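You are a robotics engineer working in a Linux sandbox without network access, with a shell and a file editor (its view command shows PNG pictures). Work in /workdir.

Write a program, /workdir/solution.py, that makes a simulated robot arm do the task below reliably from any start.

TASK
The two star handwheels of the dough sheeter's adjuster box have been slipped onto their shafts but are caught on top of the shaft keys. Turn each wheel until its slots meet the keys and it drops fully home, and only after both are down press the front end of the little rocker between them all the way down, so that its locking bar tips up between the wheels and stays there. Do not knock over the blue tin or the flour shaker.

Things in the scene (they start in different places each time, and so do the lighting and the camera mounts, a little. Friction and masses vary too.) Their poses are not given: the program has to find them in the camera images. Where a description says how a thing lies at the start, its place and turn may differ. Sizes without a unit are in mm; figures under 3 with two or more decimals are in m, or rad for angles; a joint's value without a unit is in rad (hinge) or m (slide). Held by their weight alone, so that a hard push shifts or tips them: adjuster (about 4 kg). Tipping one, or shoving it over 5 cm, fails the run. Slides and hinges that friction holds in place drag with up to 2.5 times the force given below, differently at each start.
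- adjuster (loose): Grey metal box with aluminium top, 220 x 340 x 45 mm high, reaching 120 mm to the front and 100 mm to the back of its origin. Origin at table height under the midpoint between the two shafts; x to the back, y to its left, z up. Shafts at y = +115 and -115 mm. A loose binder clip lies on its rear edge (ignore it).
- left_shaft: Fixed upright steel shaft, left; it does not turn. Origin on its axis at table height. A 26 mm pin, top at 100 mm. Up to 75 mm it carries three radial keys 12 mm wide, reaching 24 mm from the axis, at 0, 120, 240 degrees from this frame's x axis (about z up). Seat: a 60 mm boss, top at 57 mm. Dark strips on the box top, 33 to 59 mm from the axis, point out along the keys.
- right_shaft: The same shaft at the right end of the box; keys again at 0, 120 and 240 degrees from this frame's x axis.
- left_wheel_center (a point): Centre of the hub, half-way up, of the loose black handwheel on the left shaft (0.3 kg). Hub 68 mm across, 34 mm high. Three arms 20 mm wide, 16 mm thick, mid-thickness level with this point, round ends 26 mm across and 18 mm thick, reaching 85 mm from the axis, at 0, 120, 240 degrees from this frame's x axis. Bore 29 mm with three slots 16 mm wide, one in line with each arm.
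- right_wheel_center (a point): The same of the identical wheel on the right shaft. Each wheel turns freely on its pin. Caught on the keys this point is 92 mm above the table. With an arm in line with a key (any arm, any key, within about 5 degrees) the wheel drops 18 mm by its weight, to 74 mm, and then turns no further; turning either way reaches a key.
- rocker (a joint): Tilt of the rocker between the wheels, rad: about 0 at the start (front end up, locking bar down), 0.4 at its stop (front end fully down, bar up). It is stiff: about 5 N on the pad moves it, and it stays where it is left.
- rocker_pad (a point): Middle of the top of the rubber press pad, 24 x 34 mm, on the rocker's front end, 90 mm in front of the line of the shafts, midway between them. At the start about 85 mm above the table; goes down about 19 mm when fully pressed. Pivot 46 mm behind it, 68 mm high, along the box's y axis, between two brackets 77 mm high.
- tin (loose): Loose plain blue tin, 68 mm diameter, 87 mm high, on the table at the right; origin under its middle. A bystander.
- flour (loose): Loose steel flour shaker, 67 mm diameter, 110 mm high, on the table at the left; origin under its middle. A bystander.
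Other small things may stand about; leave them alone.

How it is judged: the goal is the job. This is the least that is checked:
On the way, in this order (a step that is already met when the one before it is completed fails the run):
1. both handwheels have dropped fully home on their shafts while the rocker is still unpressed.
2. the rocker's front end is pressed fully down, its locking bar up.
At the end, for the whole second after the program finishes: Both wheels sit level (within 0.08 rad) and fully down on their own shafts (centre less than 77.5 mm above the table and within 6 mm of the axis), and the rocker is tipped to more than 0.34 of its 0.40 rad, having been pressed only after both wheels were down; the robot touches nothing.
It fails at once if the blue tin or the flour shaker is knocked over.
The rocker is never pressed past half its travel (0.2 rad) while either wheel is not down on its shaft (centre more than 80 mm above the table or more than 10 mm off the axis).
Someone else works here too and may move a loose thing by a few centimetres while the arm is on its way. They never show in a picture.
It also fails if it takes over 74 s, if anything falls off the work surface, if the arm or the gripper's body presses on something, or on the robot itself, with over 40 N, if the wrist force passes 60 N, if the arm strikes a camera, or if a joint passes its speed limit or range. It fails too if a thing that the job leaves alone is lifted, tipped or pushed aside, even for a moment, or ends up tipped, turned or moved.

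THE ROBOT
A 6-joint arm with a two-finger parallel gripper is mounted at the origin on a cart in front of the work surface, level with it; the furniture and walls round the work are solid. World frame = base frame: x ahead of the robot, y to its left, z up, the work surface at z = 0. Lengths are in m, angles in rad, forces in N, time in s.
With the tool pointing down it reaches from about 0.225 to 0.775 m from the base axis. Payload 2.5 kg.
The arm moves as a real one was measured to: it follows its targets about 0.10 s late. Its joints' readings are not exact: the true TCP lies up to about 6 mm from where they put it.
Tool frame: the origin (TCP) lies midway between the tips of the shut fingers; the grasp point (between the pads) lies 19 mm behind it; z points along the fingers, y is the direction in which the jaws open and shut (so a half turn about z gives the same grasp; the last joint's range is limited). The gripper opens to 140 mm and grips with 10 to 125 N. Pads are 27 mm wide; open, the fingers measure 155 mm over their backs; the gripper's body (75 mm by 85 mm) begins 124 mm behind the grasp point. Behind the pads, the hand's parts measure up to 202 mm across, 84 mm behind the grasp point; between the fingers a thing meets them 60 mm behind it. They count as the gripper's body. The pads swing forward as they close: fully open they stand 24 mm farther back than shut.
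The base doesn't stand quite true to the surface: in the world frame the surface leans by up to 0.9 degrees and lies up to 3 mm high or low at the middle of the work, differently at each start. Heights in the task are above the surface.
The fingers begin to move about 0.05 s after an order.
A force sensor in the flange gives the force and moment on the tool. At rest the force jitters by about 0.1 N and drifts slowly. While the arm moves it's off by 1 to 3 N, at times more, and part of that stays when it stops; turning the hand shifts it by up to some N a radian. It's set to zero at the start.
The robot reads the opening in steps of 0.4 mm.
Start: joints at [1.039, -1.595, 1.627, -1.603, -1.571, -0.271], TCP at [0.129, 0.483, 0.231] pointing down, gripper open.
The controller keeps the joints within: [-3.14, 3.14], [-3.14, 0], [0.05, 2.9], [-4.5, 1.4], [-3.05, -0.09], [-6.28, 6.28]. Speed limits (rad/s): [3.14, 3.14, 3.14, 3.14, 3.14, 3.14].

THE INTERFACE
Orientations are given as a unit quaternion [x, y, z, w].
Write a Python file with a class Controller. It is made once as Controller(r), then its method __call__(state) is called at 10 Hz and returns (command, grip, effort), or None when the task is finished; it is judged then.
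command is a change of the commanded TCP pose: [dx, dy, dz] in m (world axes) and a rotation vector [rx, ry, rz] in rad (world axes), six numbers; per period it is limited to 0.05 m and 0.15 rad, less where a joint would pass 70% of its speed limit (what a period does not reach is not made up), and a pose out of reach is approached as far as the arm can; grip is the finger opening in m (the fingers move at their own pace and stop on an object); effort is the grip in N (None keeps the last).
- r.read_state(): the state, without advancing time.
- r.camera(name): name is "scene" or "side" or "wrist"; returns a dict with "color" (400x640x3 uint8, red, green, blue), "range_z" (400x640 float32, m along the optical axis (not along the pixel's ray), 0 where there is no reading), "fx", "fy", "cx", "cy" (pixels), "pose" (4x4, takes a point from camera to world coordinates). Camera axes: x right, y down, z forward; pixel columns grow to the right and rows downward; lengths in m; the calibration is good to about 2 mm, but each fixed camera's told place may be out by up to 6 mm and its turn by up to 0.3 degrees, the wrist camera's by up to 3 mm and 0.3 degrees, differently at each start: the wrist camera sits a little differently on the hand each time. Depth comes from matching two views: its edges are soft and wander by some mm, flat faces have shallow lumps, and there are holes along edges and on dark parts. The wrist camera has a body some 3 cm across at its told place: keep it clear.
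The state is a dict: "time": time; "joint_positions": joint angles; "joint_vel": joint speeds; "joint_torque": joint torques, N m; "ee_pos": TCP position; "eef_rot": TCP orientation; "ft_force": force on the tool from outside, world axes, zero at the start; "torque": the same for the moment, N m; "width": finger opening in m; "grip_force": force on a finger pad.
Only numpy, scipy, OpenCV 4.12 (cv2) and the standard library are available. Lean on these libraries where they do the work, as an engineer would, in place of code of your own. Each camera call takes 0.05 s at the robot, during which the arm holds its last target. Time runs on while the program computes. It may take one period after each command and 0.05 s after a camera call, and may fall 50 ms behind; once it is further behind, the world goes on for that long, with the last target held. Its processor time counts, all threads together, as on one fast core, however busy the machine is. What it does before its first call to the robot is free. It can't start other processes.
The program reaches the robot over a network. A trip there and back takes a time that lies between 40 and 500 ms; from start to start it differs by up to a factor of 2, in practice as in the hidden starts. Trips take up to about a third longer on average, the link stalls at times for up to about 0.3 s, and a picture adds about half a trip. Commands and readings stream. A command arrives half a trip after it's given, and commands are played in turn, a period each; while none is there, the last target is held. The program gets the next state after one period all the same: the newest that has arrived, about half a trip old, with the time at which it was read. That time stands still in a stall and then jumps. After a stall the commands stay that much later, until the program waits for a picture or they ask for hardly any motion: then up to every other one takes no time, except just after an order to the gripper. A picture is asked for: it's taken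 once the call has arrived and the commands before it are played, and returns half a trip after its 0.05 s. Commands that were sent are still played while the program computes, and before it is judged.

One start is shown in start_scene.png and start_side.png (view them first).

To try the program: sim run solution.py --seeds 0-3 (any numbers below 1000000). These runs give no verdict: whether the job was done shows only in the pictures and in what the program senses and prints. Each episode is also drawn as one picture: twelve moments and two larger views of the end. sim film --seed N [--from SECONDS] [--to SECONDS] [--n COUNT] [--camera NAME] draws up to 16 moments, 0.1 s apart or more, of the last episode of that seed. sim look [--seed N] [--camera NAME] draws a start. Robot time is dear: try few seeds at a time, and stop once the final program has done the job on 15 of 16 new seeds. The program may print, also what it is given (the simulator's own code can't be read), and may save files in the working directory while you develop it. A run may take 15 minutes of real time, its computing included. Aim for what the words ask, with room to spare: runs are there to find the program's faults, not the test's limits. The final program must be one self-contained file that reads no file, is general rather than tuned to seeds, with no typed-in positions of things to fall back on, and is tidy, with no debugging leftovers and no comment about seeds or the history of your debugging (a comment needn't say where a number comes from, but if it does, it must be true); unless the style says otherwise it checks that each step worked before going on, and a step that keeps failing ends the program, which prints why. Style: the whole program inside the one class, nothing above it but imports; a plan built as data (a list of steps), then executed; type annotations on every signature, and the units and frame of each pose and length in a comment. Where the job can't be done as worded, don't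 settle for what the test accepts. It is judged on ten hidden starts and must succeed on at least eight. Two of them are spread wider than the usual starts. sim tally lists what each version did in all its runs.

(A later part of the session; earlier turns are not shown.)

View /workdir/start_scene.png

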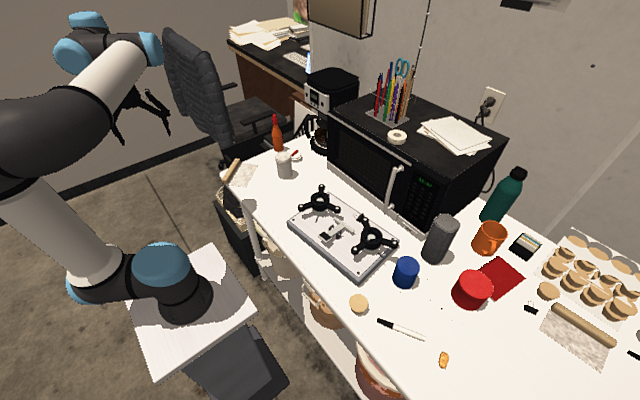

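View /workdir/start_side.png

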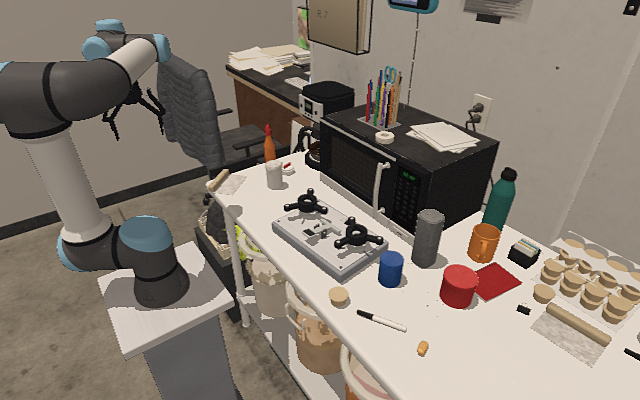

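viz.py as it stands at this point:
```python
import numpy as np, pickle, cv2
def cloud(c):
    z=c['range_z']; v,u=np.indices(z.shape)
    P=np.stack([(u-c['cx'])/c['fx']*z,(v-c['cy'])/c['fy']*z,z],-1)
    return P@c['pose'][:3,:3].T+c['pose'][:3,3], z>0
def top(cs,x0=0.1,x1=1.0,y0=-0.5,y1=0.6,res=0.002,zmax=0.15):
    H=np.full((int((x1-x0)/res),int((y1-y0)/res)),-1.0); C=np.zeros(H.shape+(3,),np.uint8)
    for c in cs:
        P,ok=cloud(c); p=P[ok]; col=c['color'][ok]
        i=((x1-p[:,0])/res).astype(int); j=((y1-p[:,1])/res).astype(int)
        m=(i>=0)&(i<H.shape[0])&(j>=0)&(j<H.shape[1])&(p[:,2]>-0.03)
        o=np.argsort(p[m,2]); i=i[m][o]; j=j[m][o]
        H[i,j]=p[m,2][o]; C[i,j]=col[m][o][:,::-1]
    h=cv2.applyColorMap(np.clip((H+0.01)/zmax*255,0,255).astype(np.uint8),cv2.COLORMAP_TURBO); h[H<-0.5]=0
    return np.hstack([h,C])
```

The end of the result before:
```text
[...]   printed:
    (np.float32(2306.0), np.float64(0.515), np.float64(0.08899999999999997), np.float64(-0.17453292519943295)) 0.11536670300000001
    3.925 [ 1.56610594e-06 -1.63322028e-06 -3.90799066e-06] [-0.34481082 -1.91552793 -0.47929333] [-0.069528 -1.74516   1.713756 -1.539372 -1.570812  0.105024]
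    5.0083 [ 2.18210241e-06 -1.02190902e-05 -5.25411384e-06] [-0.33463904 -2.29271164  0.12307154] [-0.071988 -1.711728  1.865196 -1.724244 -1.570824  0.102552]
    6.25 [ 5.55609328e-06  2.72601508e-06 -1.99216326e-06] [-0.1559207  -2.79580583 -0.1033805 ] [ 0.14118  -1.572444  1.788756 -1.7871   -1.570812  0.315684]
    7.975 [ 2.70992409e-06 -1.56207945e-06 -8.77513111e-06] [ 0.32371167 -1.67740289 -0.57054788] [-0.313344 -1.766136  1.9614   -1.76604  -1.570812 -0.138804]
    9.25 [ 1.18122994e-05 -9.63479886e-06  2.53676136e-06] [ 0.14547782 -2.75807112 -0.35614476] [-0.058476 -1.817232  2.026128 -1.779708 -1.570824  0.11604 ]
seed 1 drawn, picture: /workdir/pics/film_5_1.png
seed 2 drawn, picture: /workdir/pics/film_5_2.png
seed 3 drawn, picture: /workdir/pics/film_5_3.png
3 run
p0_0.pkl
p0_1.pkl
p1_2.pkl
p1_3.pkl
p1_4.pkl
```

```bash
cd /workdir; python3 -c "
from viz import *
def hm(c):
    P,ok=cloud(c); h=cv2.applyColorMap(np.clip((P[...,2]+0.01)/0.13*255,0,255).astype(np.uint8),cv2.COLORMAP_TURBO); h[~ok]=0
    return np.hstack([c['color'][...,::-1],h])
d=pickle.load(open('data/p1_2.pkl','rb'))
cv2.imwrite('pics/a.png',np.vstack([hm(d['w'][i]) for i in (0,1,2)]))
d=pickle.load(open('data/p1_3.pkl','rb'));e=pickle.load(open('data/p1_4.pkl','rb'))
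cv2.imwrite('pics/b.png',np.vstack([hm(d['w'][1]),hm(d['w'][4]),hm(e['w'][1])]))
"
```

View /workdir/pics/a.png

View /workdir/pics/b.png

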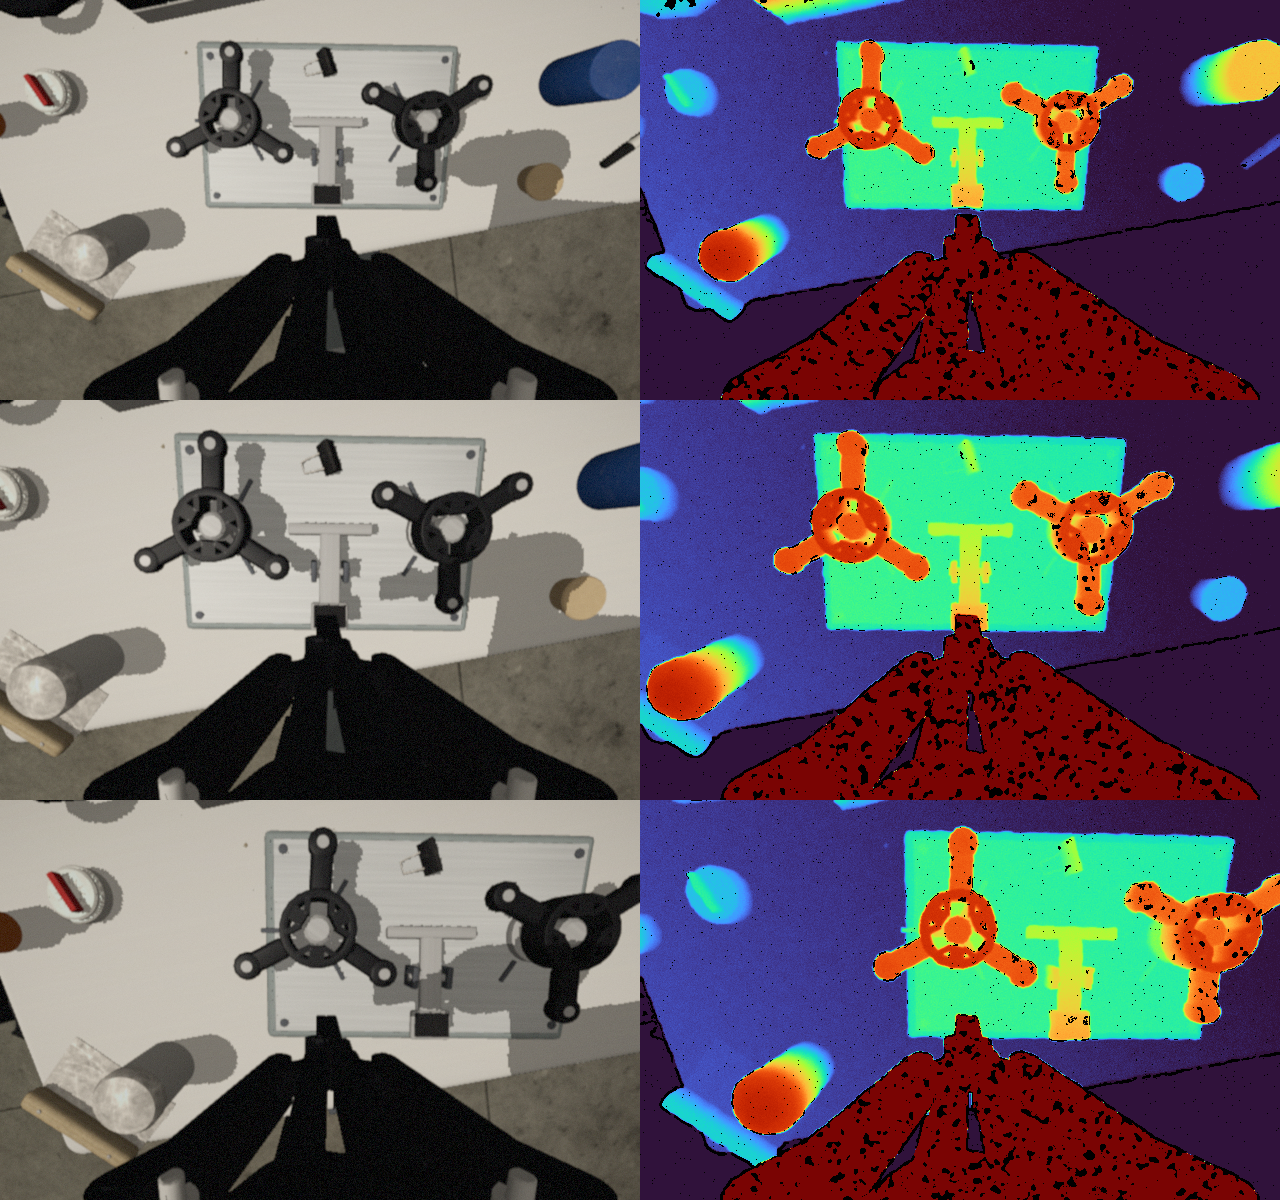

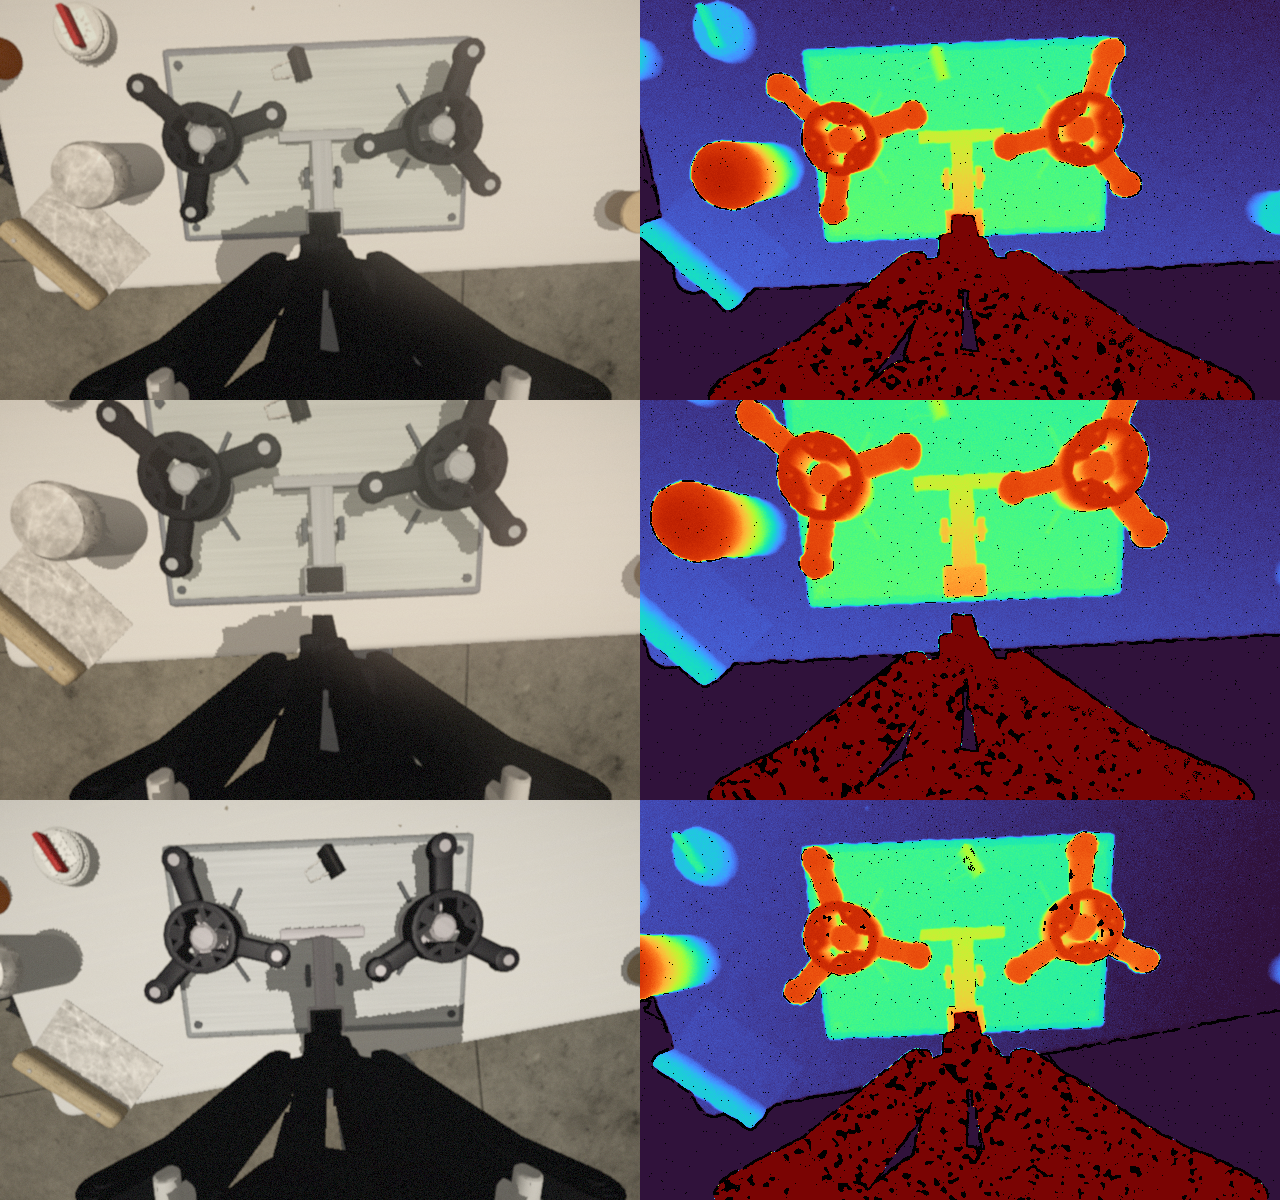

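```bash
cd /workdir; cat > an1.py <<'E'
from viz import *
from scipy.optimize import least_squares
from scipy.spatial.transform import Rotation as R
def sdf(p,x):
    d=p-x[:2]; r=np.hypot(*d.T); a=(np.arctan2(d[:,1],d[:,0])-x[2]+np.pi/3)%(2*np.pi/3)-np.pi/3
    u,v=r*np.cos(a),r*np.sin(a)
    return np.minimum.reduce([r-0.034,np.hypot(np.maximum(u-0.072,0),v)-0.01,np.hypot(u-0.072,v)-0.013])
ims=[]
for f in (2,3,4):
    d=pickle.load(open('data/p1_%d.pkl'%f,'rb')); b=d['b']; print(b)
    o=np.array(b[1:3]); a=b[3]; ex=np.array([np.cos(a),np.sin(a)]); ey=np.array([-ex[1],ex[0]])
    for n,c in enumerate(d['w']):
        P,ok=cloud(c); p=P[ok]; u=(p[:,:2]-o)@ex; v=(p[:,:2]-o)@ey
        q=p[(np.abs(u)<0.09)&(np.abs(v)<0.15)&(np.abs(p[:,2]-0.045)<0.02)]; t=q
        for tol in (0.006,0.003,0.002,0.002):
            k=np.linalg.lstsq(np.c_[t[:,:2]-o,np.ones(len(t))],t[:,2],rcond=None)[0]
            t=q[np.abs(q[:,2]-(q[:,:2]-o)@k[:2]-k[2])<tol]
        h=p[:,2]-(p[:,:2]-o)@k[:2]-k[2]+0.045
        s='plane %s tab %.1f'%(np.round(k*1000,1),1000*np.median(h[(np.abs(h)<0.015)&(np.hypot(u,v)<0.25)]))
        for sg in (1,-1):
            c0=o+sg*0.115*ey; dd=p[:,:2]-c0; r=np.hypot(*dd.T); m=(r<0.095)&(h>0.075)&(h<0.118)
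            th=np.angle(np.exp(3j*np.arctan2(dd[m&(r>.048),1],dd[m&(r>.048),0])).sum())/3
            x=least_squares(lambda x:np.maximum(sdf(p[m,:2],x)+0.002,0),np.r_[c0,th],loss='cauchy',f_scale=0.003,x_scale=[1,1,15]).x
            r=np.hypot(*(p[:,:2]-x[:2]).T); sd=sdf(p[:,:2],x)
            s+=' | %s %.1f arm %.1f pin %.1f'%(np.round(x[:2]*1000,1),np.degrees(x[2]-a),1000*np.median(h[m&(r>.045)&(sd<-0.004)]),1000*np.median(h[m&(r<.008)]))
        print(s)
        if n in(1,4):
            g=np.arange(-250,250)*0.001; U,V=np.meshgrid(-g[110:-110],-g,indexing='ij')
            W=np.dstack([o[0]+U*ex[0]+V*ey[0],o[1]+U*ex[1]+V*ey[1],0*U]); W[...,2]=(W[...,:2]-o)@k[:2]+k[2]
            Q=(W-c['pose'][:3,3])@c['pose'][:3,:3]
            im=cv2.remap(c['color'],(Q[...,0]/Q[...,2]*c['fx']+c['cx']).astype('f'),(Q[...,1]/Q[...,2]*c['fy']+c['cy']).astype('f'),1)
            ims.append(im[...,::-1])
        if n==4:
            for uu in np.arange(-0.115,0.03,0.005):
                mm=(np.abs(u-uu)<0.0025)&(np.abs(v)<0.006)&(h<0.12); print('%d:%.0f'%(round(uu*1000),np.median(h[mm])*1000),end=' ')
            print()
    c=d['w'][0]; P,ok=cloud(c); st=c['st']; T=(P[ok]-st['ee_pos'])@R.from_quat(st['eef_rot']).as_matrix()
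    for z in np.arange(0.005,-0.13,-0.01):
        mm=(np.abs(T[:,2]-z)<0.003)&(np.abs(T[:,0])<0.05)&(np.abs(T[:,1])<0.12)
        if mm.sum(): print('   z %.0f x %.1f y %s'%(z*1000,np.median(T[mm,0])*1000,np.round(np.percentile(T[mm,1],[1,99])*1000,1)))
cv2.imwrite('pics/a.png',np.vstack([np.hstack(ims[i:i+2]) for i in (0,2,4)]))
E
python3 an1.py
```

View /workdir/pics/a.png

```text
(np.float32(2294.0), np.float64(0.539), np.float64(0.0050000000000000044), np.float64(-0.17453292519943295))
plane [-5.4 15.1 38.2] tab -0.1 | [552.6 111.4] -3.2 arm 100.8 pin 100.1 | [ 510.3 -113.9] 63.9 arm 100.9 pin 100.2
plane [-5.5 14.9 38.5] tab -0.1 | [552.7 111.1] -3.1 arm 100.9 pin 100.1 | [ 510.4 -113.6] 63.8 arm 100.9 pin 100.1
plane [-6.3 13.3 38.5] tab -0.1 | [554.  110.5] -3.1 arm 100.8 pin 100.2 | [ 511.9 -114.2] 64.0 arm 100.5 pin 100.3
plane [-3.9 16.4 39.3] tab -0.1 | [551.2 111. ] -3.1 arm 100.7 pin 100.2 | [ 509.2 -113.8] 63.8 arm 100.8 pin 100.1
plane [-4.7 15.  38.4] tab -0.1 | [552.4 111.7] -3.1 arm 100.7 pin 100.2 | [ 510.1 -112.5] 63.8 arm 100.9 pin 100.2
-115:75 -110:85 -105:86 -100:85 -95:84 -90:83 -85:79 -80:77 -75:76 -70:76 -65:75 -60:74 -55:73 -50:72 -45:71 -40:70 -35:69 -30:68 -25:67 -20:66 -15:65 -10:65 -5:65 0:60 5:45 10:45 15:45 20:45 25:45 30:45 
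   z 5 x 2.9 y [-7.9 67.5]
   z -5 x 8.2 y [-14.8  55.6]
   z -15 x 10.0 y [-7.4 12.4]
   z -25 x 9.7 y [-45.6  13.5]
   z -35 x 9.7 y [-28.3  17.6]
   z -45 x 9.5 y [-47.3  74.3]
   z -55 x 8.8 y [-45.   44.9]
   z -65 x 4.3 y [-45.1  52.8]
   z -75 x 8.3 y [-34.5  34.1]
   z -85 x 1.8 y [-33.8  32.7]
   z -95 x 8.0 y [-37.8  39.6]
   z -105 x 7.4 y [-41.3  39. ]
   z -115 x 6.2 y [-43.1  41.8]
   z -125 x 6.4 y [-45.6  45.3]
(np.float32(2232.0), np.float64(0.527), np.float64(0.10099999999999998), np.float64(-0.03490658503988659))
plane [-22.8   5.1  41.9] tab 0.2 | [513.5 218.5] 48.9 arm 100.5 pin 99.9 | [515.3  -9.1] -17.1 arm 100.4 pin 100.0
plane [-22.5   5.1  41.8] tab 0.2 | [513.7 217.8] 48.6 arm 100.5 pin 99.7 | [515.3  -9.3] -17.1 arm 100.5 pin 99.8
plane [-23.2   3.2  41.4] tab 0.2 | [515.7 218.1] 48.7 arm 100.5 pin 99.9 | [517.5  -9.3] -17.2 arm 100.4 pin 99.7
plane [-21.6   7.   42.7] tab 0.2 | [512. 217.] 48.7 arm 100.4 pin 99.9 | [513.8 -10.4] -17.3 arm 100.5 pin 99.9
plane [-21.9   5.2  41.4] tab 0.1 | [513.2 218.7] 48.8 arm 100.5 pin 99.8 | [514.8  -8.4] -17.1 arm 100.4 pin 99.7
-115:84 -110:85 -105:84 -100:83 -95:82 -90:78 -85:76 -80:76 -75:75 -70:74 -65:73 -60:72 -55:71 -50:71 -45:70 -40:69 -35:68 -30:67 -25:67 -20:66 -15:66 -10:65 -5:49 0:45 5:45 10:45 15:45 20:45 25:45 30:45 
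   z 5 x 7.9 y [-10.1  15.5]
   z -5 x 9.5 y [-10.9  30.9]
   z -15 x 10.9 y [-38.7  48. ]
   z -25 x 11.0 y [-32.3  15.8]
   z -35 x 11.0 y [-27.4  62.5]
   z -45 x 10.6 y [-12.9  42.5]
   z -55 x 10.8 y [-41.6  18.9]
   z -65 x 7.1 y [-35.6  32.8]
   z -75 x 10.0 y [-46.9  37.9]
   z -85 x 1.9 y [-34.8  28.8]
   z -95 x 9.4 y [-42.8  35.6]
   z -105 x 8.9 y [-46.5  35.9]
   z -115 x 8.0 y [-44.5  39.2]
   z -125 x 7.9 y [-47.7  40.8]
(np.float32(2306.0), np.float64(0.515), np.float64(0.08899999999999997), np.float64(-0.17453292519943295))
plane [ 4.3 12.3 39.9] tab 0.1 | [519.1 205.8] 16.6 arm 100.7 pin 99.8 | [489.6 -20.4] 4.8 arm 100.5 pin 100.1
plane [ 5.1 12.  40. ] tab 0.1 | [519.2 204.8] 16.7 arm 100.7 pin 100.0 | [489.6 -20.8] 4.5 arm 100.6 pin 100.0
plane [ 4.7 10.3 39.5] tab 0.1 | [521.2 204.7] 16.6 arm 100.6 pin 100.1 | [491.5 -21.3] 4.5 arm 100.6 pin 100.1
plane [ 6.4 14.1 41. ] tab 0.1 | [517.7 204.7] 16.7 arm 100.6 pin 100.0 | [488.  -21.3] 4.9 arm 100.7 pin 100.0
plane [ 5.8 11.9 39.6] tab 0.0 | [518.8 205.6] 16.5 arm 100.4 pin 99.8 | [489.3 -20. ] 4.7 arm 100.5 pin 100.0
-115:82 -110:84 -105:83 -100:82 -95:82 -90:78 -85:76 -80:75 -75:75 -70:74 -65:73 -60:73 -55:72 -50:71 -45:70 -40:70 -35:69 -30:68 -25:68 -20:67 -15:67 -10:66 -5:64 0:45 5:45 10:45 15:45 20:45 25:45 30:45 
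   z 5 x 7.4 y [-62.1  -1.6]
   z -5 x 12.0 y [-8.6 12.7]
   z -15 x 12.2 y [-12.5  27.6]
   z -25 x 12.3 y [-18.9  31.6]
   z -35 x 12.1 y [-31.8 104.8]
   z -45 x 12.2 y [-43.8  15.8]
   z -55 x 11.7 y [-30.6  45.9]
   z -65 x 7.5 y [-32.9  45.5]
   z -75 x 11.4 y [-34.   29.8]
   z -85 x 4.1 y [-33.2  28.3]
   z -95 x 10.6 y [-38.9  35.5]
   z -105 x 10.0 y [-38.9  38.1]
   z -115 x 9.1 y [-42.3  41.7]
   z -125 x 9.0 y [-47.6  43.6]
```

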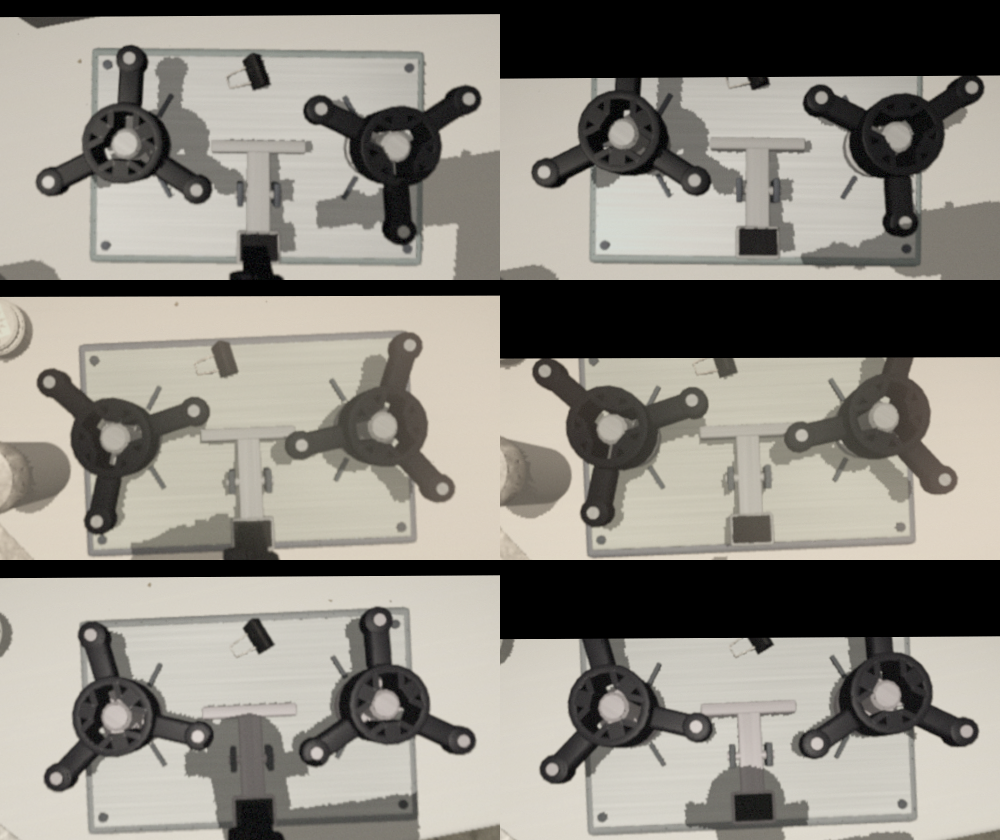

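```bash
cd /workdir; cat > solution.py <<'E'
from dataclasses import dataclass
from functools import partial
from typing import Any, Callable, Iterator

import cv2
import numpy as np
from scipy.ndimage import gaussian_filter1d, map_coordinates
from scipy.optimize import least_squares
from scipy.spatial.distance import cdist
from scipy.spatial.transform import Rotation


class Controller:
    """Seats both handwheels of the adjuster, then presses its rocker.

    The shut fingertips push one arm of a wheel round to the next key. They ride lower than
    a caught arm's top and higher than a seated one's, so the wheel drops clear of them.
    Every step is checked with the wrist camera.

    Units are m, rad, N and s throughout. Frames:
      world: the robot's base frame.
      box:   origin at table height midway between the shafts; x back, y left, z up.
      tool:  origin at the TCP; z along the fingers. The tool is held pointing down with its
             x axis along the box's.
    """

    class StepFailed(Exception):
        """A try at a step did not work; the message says why."""

    @dataclass
    class Step:
        name: str
        action: Callable[[], Iterator[np.ndarray]]  # yields one command per period
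        tries: int

    @dataclass
    class Wheel:
        pose: np.ndarray   # axis x, y (m) and direction of one arm (rad), box frame
        arm_top: float     # top of the highest arm, m, box z
        key: float | None  # direction of one key, rad, box frame; None if no strip shows

    @dataclass
    class Survey:
        wheels: dict[str, "Controller.Wheel"]
        tilt: float            # of the rocker, rad
        obstacles: np.ndarray  # N x 3 points on other tall things, m, box frame

    # The adjuster: m and rad, box frame.
    BOX_FRONT, BOX_BACK, BOX_HALF_WIDTH, BOX_TOP = -0.120, 0.100, 0.170, 0.045
    SHAFTS = {"left": np.array([0.0, 0.115]), "right": np.array([0.0, -0.115])}
    PITCH = 2 * np.pi / 3                 # between arms, and between keys
    HUB_RADIUS, ARM_HALF_WIDTH = 0.034, 0.010
    END_ORBIT, END_RADIUS = 0.072, 0.013  # an arm's round end: distance from the axis, radius
    WHEEL_BAND = (0.074, 0.118)           # heights that hold a wheel's top, caught or seated
    SEATED_ARM_TOP = 0.085                # arms top out at 0.082 seated and 0.100 caught
    PIVOT = np.array([-0.044, 0.068])     # the rocker's pivot: x, z
    PAD_LEVER = np.array([-0.046, 0.017])  # from the pivot to the unpressed pad: x, z
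    ROCKER_STOP, ROCKER_PRESSED = 0.40, 0.37

    # The search grid for the adjuster covers the arm's reach: m, world frame.
    GRID_CORNER, GRID_SHAPE, GRID_CELL = np.array([0.2, -0.6]), (110, 200), 0.006

    # Places of the TCP: m and rad, box frame.
    VIEW = np.array([-0.110, 0.0, 0.220])  # the wrist camera sees the whole adjuster
    HOVER_HEIGHT = 0.130                   # clear of the hubs and the bystanders
    PUSH_HEIGHT = 0.0915                   # midway between seated and caught arm tops
    PUSH_RADIUS = 0.064                    # from the shaft
    ENTRY_ANGLE = np.radians(52)           # the fingers come down this far behind the arm
    OVERTURNS = np.radians([10, 20, 70])   # past the key, on successive pushes of a wheel

    # The shut hand: m, tool frame.
    TIP_HALF_SIZE = np.array([0.0135, 0.008])  # x, y
    HAND_PROFILE = ([0.0, 0.03, 0.10, 0.20], [0.017, 0.025, 0.065, 0.085])  # behind TCP, radius

    PERIOD = 0.1                       # s
    TRAVEL_SPEED, NEAR_SPEED = 0.30, 0.05  # m/s
    YAW_SPEED, TURN_SPEED = 1.0, 0.45  # of the hand and of a wheel, rad/s
    GRIP_EFFORT = 60.0                 # N
    BUMP_FORCE, STOP_FORCE = 12.0, 22.0  # an unexpected contact; the rocker on its stop, N
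    LAST_START = 66.0                  # no try begins later than this, s

    def __init__(self, r: Any) -> None:
        self.robot = r
        self.state: dict[str, Any] = {}
        self.position = np.zeros(3)          # commanded TCP position, m, world frame
        self.rotation = Rotation.identity()  # commanded TCP orientation, world frame
        self.opening = 0.0                   # commanded finger opening, m
        self.box = np.eye(4)                 # box frame to world frame, m
        self.survey: Controller.Survey | None = None  # None once it may be out of date
        self.pushes = {side: 0 for side in self.SHAFTS}
        self.commands = self._execute([
            self.Step("find the adjuster", self._find_adjuster, 3),
            self.Step("seat the left wheel", partial(self._seat_wheel, "left"), 5),
            self.Step("seat the right wheel", partial(self._seat_wheel, "right"), 5),
            self.Step("press the rocker", self._press_rocker, 4),
        ])

    def __call__(self, state: dict[str, Any]) -> tuple[np.ndarray, float, float] | None:
        self.state = state
        command = next(self.commands, None)
        return None if command is None else (command, self.opening, self.GRIP_EFFORT)

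    # ---------------------------------------------------------------- plan

    def _execute(self, plan: list[Step]) -> Iterator[np.ndarray]:
        """Runs the steps in order, and stops at one that keeps failing."""
        self.position = np.array(self.state["ee_pos"])
        self.rotation = Rotation.from_quat(self.state["eef_rot"])
        for step in plan:
            if not (yield from self._attempt(step)):
                break
        self.opening = 0.02
        yield from self._hold(4)

    def _attempt(self, step: Step) -> Iterator[np.ndarray]:
        """Tries a step until it works; returns whether it did."""
        reason = "out of time"
        for _ in range(step.tries):
            if self.state["time"] > self.LAST_START:
                break
            try:
                yield from step.action()
            except self.StepFailed as failure:
                reason = str(failure)
                print(f"{self.state['time']:.1f} s: {step.name}: {reason}")
                yield from self._lift()
            else:
                print(f"{self.state['time']:.1f} s: {step.name}: done")
                return True
        print(f"Stopped: could not {step.name}: {reason}")
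        return False

    def _find_adjuster(self) -> Iterator[np.ndarray]:
        """Finds the box with the fixed cameras, then has a close look at it."""
        pictures = [self.robot.camera(name) for name in ("scene", "side")]
        self.box = self._match_box([self._points(picture) for picture in pictures])
        yield from self._look()

    def _seat_wheel(self, side: str) -> Iterator[np.ndarray]:
        """Pushes a wheel round to a key and checks that it has dropped."""
        if self.survey is None:
            yield from self._look()
        if self._seated(side):
            return
        path = self._plan_push(side)
        yield from self._hover_over(path[0])
        tare = np.array(self.state["ft_force"])
        self.pushes[side] += 1
        if (yield from self._feel_along(path[:1], self.NEAR_SPEED, 0.02, tare, self.BUMP_FORCE)):
            raise self.StepFailed("the fingers met something on the way down")
        speed = self.TURN_SPEED * self.PUSH_RADIUS
        yield from self._feel_along(path, speed, 0.02, tare, self.BUMP_FORCE)
        yield from self._lift()
        yield from self._look()
        if not self._seated(side):
            raise self.StepFailed("the wheel has not dropped")

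    def _press_rocker(self) -> Iterator[np.ndarray]:
        """Presses the pad until the rocker meets its stop and checks that it stays there."""
        if self.survey is None:
            yield from self._look()
        self._require_seated()
        if self.survey.tilt < self.ROCKER_PRESSED:
            start, end = self._pad(0.0), self._pad(self.ROCKER_STOP)
            up = np.array([0.0, 0.0, 1.0])
            yield from self._hover_over(start)
            tare = np.array(self.state["ft_force"])
            legs = [  # target (m, box frame), speed (m/s), lead (m)
                (start + 0.008 * up, self.NEAR_SPEED, 0.020),
                (end + 0.010 * up, 0.012, 0.005),
                (end - 0.010 * up, 0.004, 0.0015),
            ]
            for target, speed, lead in legs:
                if (yield from self._feel_along(target[None], speed, lead, tare, self.STOP_FORCE)):
                    break
            yield from self._lift()
            yield from self._look()
        self._require_seated()
        if self.survey.tilt < self.ROCKER_PRESSED:
            raise self.StepFailed(f"the rocker stands at only {self.survey.tilt:.2f} rad")

    def _seated(self, side: str) -> bool:
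        return self.survey.wheels[side].arm_top < self.SEATED_ARM_TOP

    def _require_seated(self) -> None:
        for side in self.SHAFTS:
            if not self._seated(side):
                raise self.StepFailed(f"the {side} wheel is not down")

    def _look(self) -> Iterator[np.ndarray]:
        """Surveys the adjuster from above, following it if it has been moved."""
        self.survey = None
        for _ in range(3):
            yield from self._travel(self.VIEW)
            yield from self._hold(3)
            picture = self.robot.camera("wrist")
            self.box = self._match_box([self._points(picture)])
            if np.linalg.norm(self._to_box(self.position) - self.VIEW) < 0.025:
                self.survey = self._survey(picture)
                return
        raise self.StepFailed("the adjuster is not where it was seen")

    def _hover_over(self, point: np.ndarray) -> Iterator[np.ndarray]:
        """Goes over a point (m, box frame) and checks that the survey still holds."""
        wheels, self.survey = self.survey.wheels, None
        yield from self._travel(np.array([point[0], point[1], self.HOVER_HEIGHT]))
        yield from self._hold(3)
        points = self._to_box(self._points(self.robot.camera("wrist")))
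        offsets = np.concatenate([
            self._wheel_distance(self._near_shaft(points, side)[:, :2], wheel.pose)
            for side, wheel in wheels.items()])
        if len(offsets) < 200 or np.mean(offsets < 0.005) < 0.9:
            raise self.StepFailed("the adjuster has moved")
        yield from self._hold(1)

    def _plan_push(self, side: str) -> np.ndarray:
        """Chooses an arm and a way to turn it; returns the TCP's path (N x 3, m, box frame)."""
        wheel = self.survey.wheels[side]
        overturn = self.OVERTURNS[min(self.pushes[side], len(self.OVERTURNS) - 1)]
        inner_front = np.arctan2(-self.SHAFTS[side][1], 2 * self.BOX_FRONT)
        options = []
        for sense in (1, -1):
            turn = self.PITCH
            if wheel.key is not None:
                turn = (sense * (wheel.key - wheel.pose[2])) % self.PITCH
            arms = wheel.pose[2] + self.PITCH * np.arange(3)
            swept = (arms[:, None] + sense * np.linspace(0, turn, 20)).ravel()
            ends = self._circle(wheel.pose[:2], self.END_ORBIT, swept)
            wheel_gap = self._gap(ends, self.END_RADIUS)
            rise = self.survey.obstacles[:, 2] - self.PUSH_HEIGHT
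            for arm in arms:
                angles = self._push_angles(wheel.pose[:2], arm, sense, turn + overturn)
                path = self._circle(wheel.pose[:2], self.PUSH_RADIUS, angles)
                gap = min(wheel_gap, self._gap(path[::4], np.interp(rise, *self.HAND_PROFILE)))
                cost = turn - np.cos(angles - inner_front).mean() + 300 * max(0.0, 0.012 - gap)
                options.append((cost, gap, path))
        _, gap, path = min(options, key=lambda option: option[0])
        if gap < -0.003:
            self.survey = None
            raise self.StepFailed("something stands in the wheel's way")
        return np.column_stack([path, np.full(len(path), self.PUSH_HEIGHT)])

    def _push_angles(self, axis: np.ndarray, arm: float, sense: int, turn: float) -> np.ndarray:
        """The TCP's directions from an axis (m, box frame) as it pushes an arm on by turn."""
        goal = arm + sense * turn
        angles = np.arange(arm - sense * self.ENTRY_ANGLE, goal, sense * np.radians(1))
        centres = self._circle(axis, self.PUSH_RADIUS, angles)
        outline = np.mgrid[-1:1:5j, -1:1:5j].reshape(2, -1).T * self.TIP_HALF_SIZE
        distance = self._wheel_distance(centres[:, None] + outline, np.append(axis, goal))
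        return angles[:np.flatnonzero(distance.min(axis=1) > 0)[-1] + 1]

    def _gap(self, path: np.ndarray, radius: float | np.ndarray) -> float:
        """Least room (m) between the obstacles and a disc on a path (N x 2, m, box frame)."""
        return float(np.min(cdist(path, self.survey.obstacles[:, :2]) - radius, initial=1.0))

    # ---------------------------------------------------------------- motion

    def _command(self, position: np.ndarray, rotation: Rotation) -> np.ndarray:
        """The command that takes the commanded TCP pose to a new one (m, world frame)."""
        change = np.append(position - self.position, (rotation * self.rotation.inv()).as_rotvec())
        self.position, self.rotation = position, rotation
        return change

    def _hold(self, periods: int) -> Iterator[np.ndarray]:
        for _ in range(periods):
            yield np.zeros(6)

    def _glide(self, position: np.ndarray, rotation: Rotation) -> Iterator[np.ndarray]:
        """Moves in a line to a TCP pose (m, world frame), starting and stopping smoothly."""
        start, start_rotation = self.position, self.rotation
        spin = (rotation * start_rotation.inv()).as_rotvec()
        duration = np.pi / 2 * max(np.linalg.norm(position - start) / self.TRAVEL_SPEED,
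                                   np.linalg.norm(spin) / self.YAW_SPEED)
        phases = np.linspace(0, np.pi, int(duration / self.PERIOD) + 4)[1:]
        for share in (1 - np.cos(phases)) / 2:
            yield self._command(start + share * (position - start),
                                Rotation.from_rotvec(share * spin) * start_rotation)

    def _travel(self, point: np.ndarray) -> Iterator[np.ndarray]:
        """Takes the TCP to a point (m, box frame), with the hand squared to the box."""
        yaw = np.arctan2(self.box[1, 0], self.box[0, 0])
        yield from self._glide(self._to_world(point), Rotation.from_euler("xz", [np.pi, yaw]))

    def _lift(self) -> Iterator[np.ndarray]:
        """Raises the TCP straight up to hover height, if it is lower."""
        rise = self.HOVER_HEIGHT - self._to_box(self.position)[2]
        if rise > 0.001:
            yield from self._glide(self.position + [0.0, 0.0, rise], self.rotation)

    def _feel_along(self, path: np.ndarray, speed: float, lead: float, tare: np.ndarray,
                    limit: float) -> Iterator[np.ndarray]:
        """Follows a path (N x 3, m, box frame); returns whether a force ended the move early.

        The move ends when the force differs from tare (N, world frame) by over limit (N).
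        Readings come late, so the command is kept within lead (m) of the last position read.
        """
        route = np.vstack([self.position, self._to_world(path)])
        run = np.append(0.0, np.cumsum(np.linalg.norm(np.diff(route, axis=0), axis=1)))
        done, progress_time = 0.0, self.state["time"]
        while np.linalg.norm(self.state["ft_force"] - tare) < limit:
            if done >= run[-1]:
                return False
            room = lead - np.linalg.norm(self.position - self.state["ee_pos"])
            advance = np.clip(room, 0.0, speed * self.PERIOD)
            if advance > 0.05 * speed * self.PERIOD:
                progress_time = self.state["time"]
            elif self.state["time"] - progress_time > 2.5:
                raise self.StepFailed("the arm does not follow its commands")
            done += advance
            yield self._command(np.array([np.interp(done, run, c) for c in route.T]), self.rotation)
        return True

    # ---------------------------------------------------------------- vision

    @staticmethod
    def _cloud(picture: dict[str, Any]) -> np.ndarray:
        """The point at each pixel (rows x columns x 3, m, world frame); NaN with no reading."""
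        depth = np.where(picture["range_z"] > 0, picture["range_z"], np.nan)
        row, column = np.indices(depth.shape)
        local = np.dstack([(column - picture["cx"]) / picture["fx"] * depth,
                           (row - picture["cy"]) / picture["fy"] * depth, depth])
        return local @ picture["pose"][:3, :3].T + picture["pose"][:3, 3]

    def _points(self, picture: dict[str, Any]) -> np.ndarray:
        """A picture's points at or above the table (N x 3, m, world frame)."""
        cloud = self._cloud(picture)
        return cloud[cloud[..., 2] > -0.03]

    def _fit_plane(self, points: np.ndarray, height: float) -> np.ndarray:
        """Fits z = a x + b y + c to the main surface near a height (m, in the points' frame)."""
        points = points[::4]
        rows = np.column_stack([points[:, :2], np.ones(len(points))])
        plane = np.array([0.0, 0.0, height])
        for tolerance in (0.022, 0.010, 0.006, 0.003):
            near = np.abs(points[:, 2] - rows @ plane) < tolerance
            if near.sum() < 100:
                raise self.StepFailed("the table or the box's top is not in view")
            plane = np.linalg.lstsq(rows[near], points[near, 2], rcond=None)[0]
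        return plane

    def _on_box(self, x: np.ndarray, y: np.ndarray) -> np.ndarray:
        """Whether places (m, box frame) lie within the box's outline."""
        return (x > self.BOX_FRONT) & (x < self.BOX_BACK) & (np.abs(y) < self.BOX_HALF_WIDTH)

    def _match_box(self, clouds: list[np.ndarray]) -> np.ndarray:
        """Roughly places the box's outline in clouds (m, world frame); returns box to world."""
        evidence = np.zeros(self.GRID_SHAPE, np.float32)
        for points in clouds:
            cells = np.floor((points[:, :2] - self.GRID_CORNER) / self.GRID_CELL).astype(int)
            inside = np.all((cells >= 0) & (cells < self.GRID_SHAPE), axis=1)
            points, cells = points[inside], cells[inside]
            table = self._fit_plane(points, 0.0)
            height = points[:, 2] - points[:, :2] @ table[:2] - table[2]
            evidence[tuple(cells[height < 0.015].T)] = -1
            evidence[tuple(cells[np.abs(height - self.BOX_TOP) < 0.01].T)] = 1
        x, y = np.mgrid[-36:37, -36:37] * self.GRID_CELL
        matches = []
        for yaw in np.radians(np.arange(-88, 89, 4)):
            cos, sin = np.cos(yaw), np.sin(yaw)
            outline = self._on_box(cos * x + sin * y, cos * y - sin * x).astype(np.float32)
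            scores = cv2.filter2D(evidence, -1, outline / outline.sum(),
                                  borderType=cv2.BORDER_CONSTANT)
            matches.append((scores.max(), yaw, np.unravel_index(scores.argmax(), scores.shape)))
        score, yaw, cell = max(matches)
        if score < 0.3:
            raise self.StepFailed("the adjuster is not in view")
        origin = self.GRID_CORNER + (np.array(cell) + 0.5) * self.GRID_CELL
        return self._frame(np.append(origin, origin @ table[:2] + table[2]), [0.0, 0.0, yaw])

    def _survey(self, picture: dict[str, Any]) -> Survey:
        """Refines the box frame from a wrist picture and measures what is on and round it."""
        world = self._points(picture)
        points = self._to_box(world)
        top = self._fit_plane(points[self._on_box(points[:, 0], points[:, 1])], self.BOX_TOP)
        self.box = self.box @ self._frame([0.0, 0.0, top[2] - self.BOX_TOP], [top[1], -top[0], 0.0])
        points = self._to_box(world)
        left, right = (self._fit_wheel(points, side)[:2] for side in self.SHAFTS)
        yaw = np.arctan2(right[0] - left[0], left[1] - right[1])
        self.box = self.box @ self._frame(np.append((left + right) / 2, 0.0), [0.0, 0.0, yaw])
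        points = self._to_box(world)

        wheels = {}
        tall = points[points[:, 2] > 0.080]
        tall = tall[np.linalg.norm(tall[:, :2], axis=1) < 0.35]
        tall = tall[tall[:, 2] < self.VIEW[2] - 0.02]
        for side in self.SHAFTS:
            pose = self._fit_wheel(points, side)
            if np.linalg.norm(pose[:2] - self.SHAFTS[side]) > 0.006:
                raise self.StepFailed(f"the {side} wheel is not on its shaft")
            wheels[side] = self.Wheel(pose, self._arm_top(points, side, pose),
                                      self._key_direction(picture, side))
            tall = tall[self._wheel_distance(tall[:, :2], pose) > 0.008]
        obstacles = tall[~self._on_box(tall[:, 0], tall[:, 1])][::3]
        return self.Survey(wheels, self._rocker_tilt(points), obstacles)

    def _near_shaft(self, points: np.ndarray, side: str) -> np.ndarray:
        """Those of the points (m, box frame) that could lie on a shaft's wheel."""
        points = points[(points[:, 2] > self.WHEEL_BAND[0]) & (points[:, 2] < self.WHEEL_BAND[1])]
        reach = self.END_ORBIT + self.END_RADIUS
        return points[np.linalg.norm(points[:, :2] - self.SHAFTS[side], axis=1) < reach]

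    def _fit_wheel(self, points: np.ndarray, side: str) -> np.ndarray:
        """Fits a wheel's outline to points; returns x, y (m), arm direction (rad), box frame."""
        places = self._near_shaft(points, side)[::2, :2]
        spokes = (places - self.SHAFTS[side]) @ [1, 1j]
        spokes = spokes[np.abs(spokes) > 0.048]
        if len(spokes) < 100:
            raise self.StepFailed(f"the {side} wheel is not in view")
        guess = np.append(self.SHAFTS[side], np.angle(np.sum(spokes ** 3)) / 3)
        return least_squares(lambda pose: np.maximum(self._wheel_distance(places, pose) + 0.002, 0),
                             guess, loss="cauchy", f_scale=0.003, x_scale=[1, 1, 15], ftol=1e-4).x

    def _arm_top(self, points: np.ndarray, side: str, pose: np.ndarray) -> float:
        """Height (m, box z) of the highest arm of the wheel at pose (m and rad, box frame)."""
        points = self._near_shaft(points, side)
        middles = self._circle(pose[:2], 0.058, pose[2] + self.PITCH * np.arange(3))
        patches = cdist(middles, points[:, :2]) < 0.007
        tops = [np.median(points[patch, 2]) for patch in patches if patch.sum() > 15]
        if len(tops) < 2:
            raise self.StepFailed(f"the {side} wheel's arms are not in view")
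        return float(max(tops))

    def _key_direction(self, picture: dict[str, Any], side: str) -> float | None:
        """Direction (rad, box frame) of one of the dark strips that point along a shaft's keys."""
        shade = np.log(picture["color"].mean(axis=2) + 5.0)
        covered = (self._to_box(self._cloud(picture))[..., 2] > self.BOX_TOP + 0.008)
        covered = cv2.dilate(covered.astype(np.uint8), np.ones((3, 3), np.uint8))
        # Samples at each degree and radius: on the ray, and 4.5 mm to either side of it.
        rays = np.exp(1j * np.radians(np.arange(360)))[:, None, None]
        spots = rays * (np.arange(0.037, 0.058, 0.001)[:, None] + [0, 0.0045j, -0.0045j])
        spots = np.stack([spots.real, spots.imag, np.full(spots.shape, self.BOX_TOP)], axis=-1)
        world = self._to_world(spots + np.append(self.SHAFTS[side], 0.0))
        local = (world - picture["pose"][:3, 3]) @ picture["pose"][:3, :3]
        pixels = [local[..., 1] / local[..., 2] * picture["fy"] + picture["cy"],
                  local[..., 0] / local[..., 2] * picture["fx"] + picture["cx"]]
        samples = map_coordinates(shade, pixels, order=1)
        hidden = map_coordinates(covered, pixels, order=0, cval=1).any(axis=2)
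        darker = np.clip(samples[..., 1:].min(axis=2) - samples[..., 0], 0.0, 0.3) * ~hidden
        votes = darker.mean(axis=1).reshape(3, -1).sum(axis=0)
        votes = gaussian_filter1d(votes, 2.0, mode="wrap")
        return float(np.radians(votes.argmax())) if votes.max() > 0.05 else None

    def _rocker_tilt(self, points: np.ndarray) -> float:
        """The rocker's tilt (rad), from the height of its pad in points (m, box frame)."""
        middle = self._pad(self.ROCKER_STOP * 0.75)
        patch = points[np.all(np.abs(points - middle) < [0.006, 0.011, 0.022], axis=1)]
        if len(patch) < 20:
            raise self.StepFailed("the rocker's pad is not in view")
        tilts = np.linspace(self.ROCKER_STOP + 0.1, -0.1, 25)
        heights = [self._pad(tilt)[2] for tilt in tilts]
        return float(np.interp(np.median(patch[:, 2]), heights, tilts))

    # ---------------------------------------------------------------- geometry

    def _pad(self, tilt: float) -> np.ndarray:
        """Middle of the pad's top (m, box frame) at a tilt (rad) of the rocker."""
        cos, sin = np.cos(tilt), np.sin(tilt)
        x, z = self.PIVOT + np.array([[cos, -sin], [sin, cos]]) @ self.PAD_LEVER
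        return np.array([x, 0.0, z])

    def _wheel_distance(self, places: np.ndarray, pose: np.ndarray) -> np.ndarray:
        """Signed distance (m) of places (... x 2) from a wheel's outline at pose, box frame."""
        offset = (places - pose[:2]) @ [1, 1j]
        radius = np.abs(offset)
        angle = (np.angle(offset) - pose[2] + self.PITCH / 2) % self.PITCH - self.PITCH / 2
        beyond, across = radius * np.cos(angle) - self.END_ORBIT, radius * np.sin(angle)
        return np.minimum.reduce([radius - self.HUB_RADIUS,
                                  np.hypot(np.maximum(beyond, 0), across) - self.ARM_HALF_WIDTH,
                                  np.hypot(beyond, across) - self.END_RADIUS])

    @staticmethod
    def _circle(centre: np.ndarray, radius: float, angles: np.ndarray) -> np.ndarray:
        """Places (N x 2, m) at angles (rad) on a circle, in the frame of its centre."""
        return centre + radius * np.column_stack([np.cos(angles), np.sin(angles)])

    @staticmethod
    def _frame(origin: np.ndarray | list[float], rotation_vector: list[float]) -> np.ndarray:
        """A 4 x 4 transform from an origin (m) and a turn (rad) in the parent frame."""
        frame = np.eye(4)
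        frame[:3, :3] = Rotation.from_rotvec(rotation_vector).as_matrix()
        frame[:3, 3] = origin
        return frame

    def _to_world(self, points: np.ndarray) -> np.ndarray:
        """Takes points (m) from the box frame to the world frame."""
        return points @ self.box[:3, :3].T + self.box[:3, 3]

    def _to_box(self, points: np.ndarray) -> np.ndarray:
        """Takes points (m) from the world frame to the box frame."""
        return (points - self.box[:3, 3]) @ self.box[:3, :3]
E
cat > off.py <<'E'
import pickle, numpy as np, time
from solution import Controller
for f in (2,3,4):
    d=pickle.load(open('data/p1_%d.pkl'%f,'rb')); c=Controller(None)
    print(np.round(c._match_box([c._points(d[n]) for n in ('scene','side')])[:3,3],3))
    for w in d['w'][:2]+d['w'][4:]:
        t=time.process_time()
        c.box=c._match_box([c._points(w)]); b0=c.box[:3,3]
        try: s=c.survey=c._survey(w)
        except c.StepFailed as e: print(e); continue
        print(np.round(b0,3),np.round(c.box[:3,3],4),[(np.round(v.pose*[1e3,1e3,57.3],1),round(v.arm_top,4),v.key and round(np.degrees(v.key))) for v in s.wheels.values()],round(s.tilt,3),len(s.obstacles),round(time.process_time()-t,2))
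        for side in c.SHAFTS:
            p=c._plan_push(side); a=np.degrees(np.angle((p[[0,-1],:2]-c.SHAFTS[side])@[1,1j])); print('    ',side,np.round(a),len(p),end='')
        print()
E
python3 off.py
```

```text
[ 0.539 -0.003  0.002]
[ 0.533  0.003 -0.007] [ 5.309e-01  3.000e-04 -6.900e-03] [(array([ -0.2, 114.6,  -2.5]), 0.1004, 90), (array([   0. , -114.5,  -55.5]), 0.1004, 30)] 0.001 1251 0.7
     left [ -71. -136.] 67     right [-124.  163.] 74
[ 0.533 -0.003 -0.007] [ 5.31e-01  1.00e-04 -6.60e-03] [(array([-1.000e-01,  1.143e+02, -2.400e+00]), 0.1004, 90), (array([  -0. , -114.3,  -55.5]), 0.1004, 31)] 0.008 1001 0.85
     left [ -71. -136.] 67     right [-124.  164.] 73
[ 0.527 -0.003 -0.007] [ 0.531   0.0009 -0.0066] [(array([ -0. , 114.2,  -2.3]), 0.1004, 90), (array([ 1.00e-01, -1.14e+02, -5.55e+01]), 0.1005, 30)] -0.006 1069 0.97
     left [ -71. -136.] 67     right [-124.  163.] 74
[ 0.521  0.093 -0.008]
[ 0.515  0.105 -0.003] [ 0.5123  0.1052 -0.0028] [(array([-1.000e-01,  1.138e+02,  4.640e+01]), 0.1002, 90), (array([  -0. , -113.8,  -19.5]), 0.1001, 30)] 0.026 938 0.77
     left [-125.  -44.] 83     right [ 167. -104.] 89
the rocker's pad is not in view
[ 0.509  0.105 -0.003] [ 0.512   0.1057 -0.0032] [(array([  0. , 113.6,  46.3]), 0.1001, 91), (array([   0. , -113.5,  -19.5]), 0.1, 30)] 0.02 1951 1.04
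     left [ 115. -161.] 84     right [151.  44.] 110
[ 0.515  0.087 -0.008]
[ 0.503  0.093 -0.005] [ 0.5048  0.0939 -0.0052] [(array([  0. , 114. ,  14.1]), 0.1002, 90), (array([   0. , -114. ,    2.4]), 0.1003, 30)] 0.04 902 0.53
     left [ -54. -136.] 84     right [ 71. 136.] 67
the rocker's pad is not in view
[ 0.503  0.093 -0.005] [ 0.5048  0.094  -0.0054] [(array([  0. , 113.7,  14. ]), 0.1001, 90), (array([   0. , -113.7,    2.1]), 0.1002, 30)] 0.038 31 0.89
     left [ -55. -136.] 84     right [ 71. 136.] 68
```

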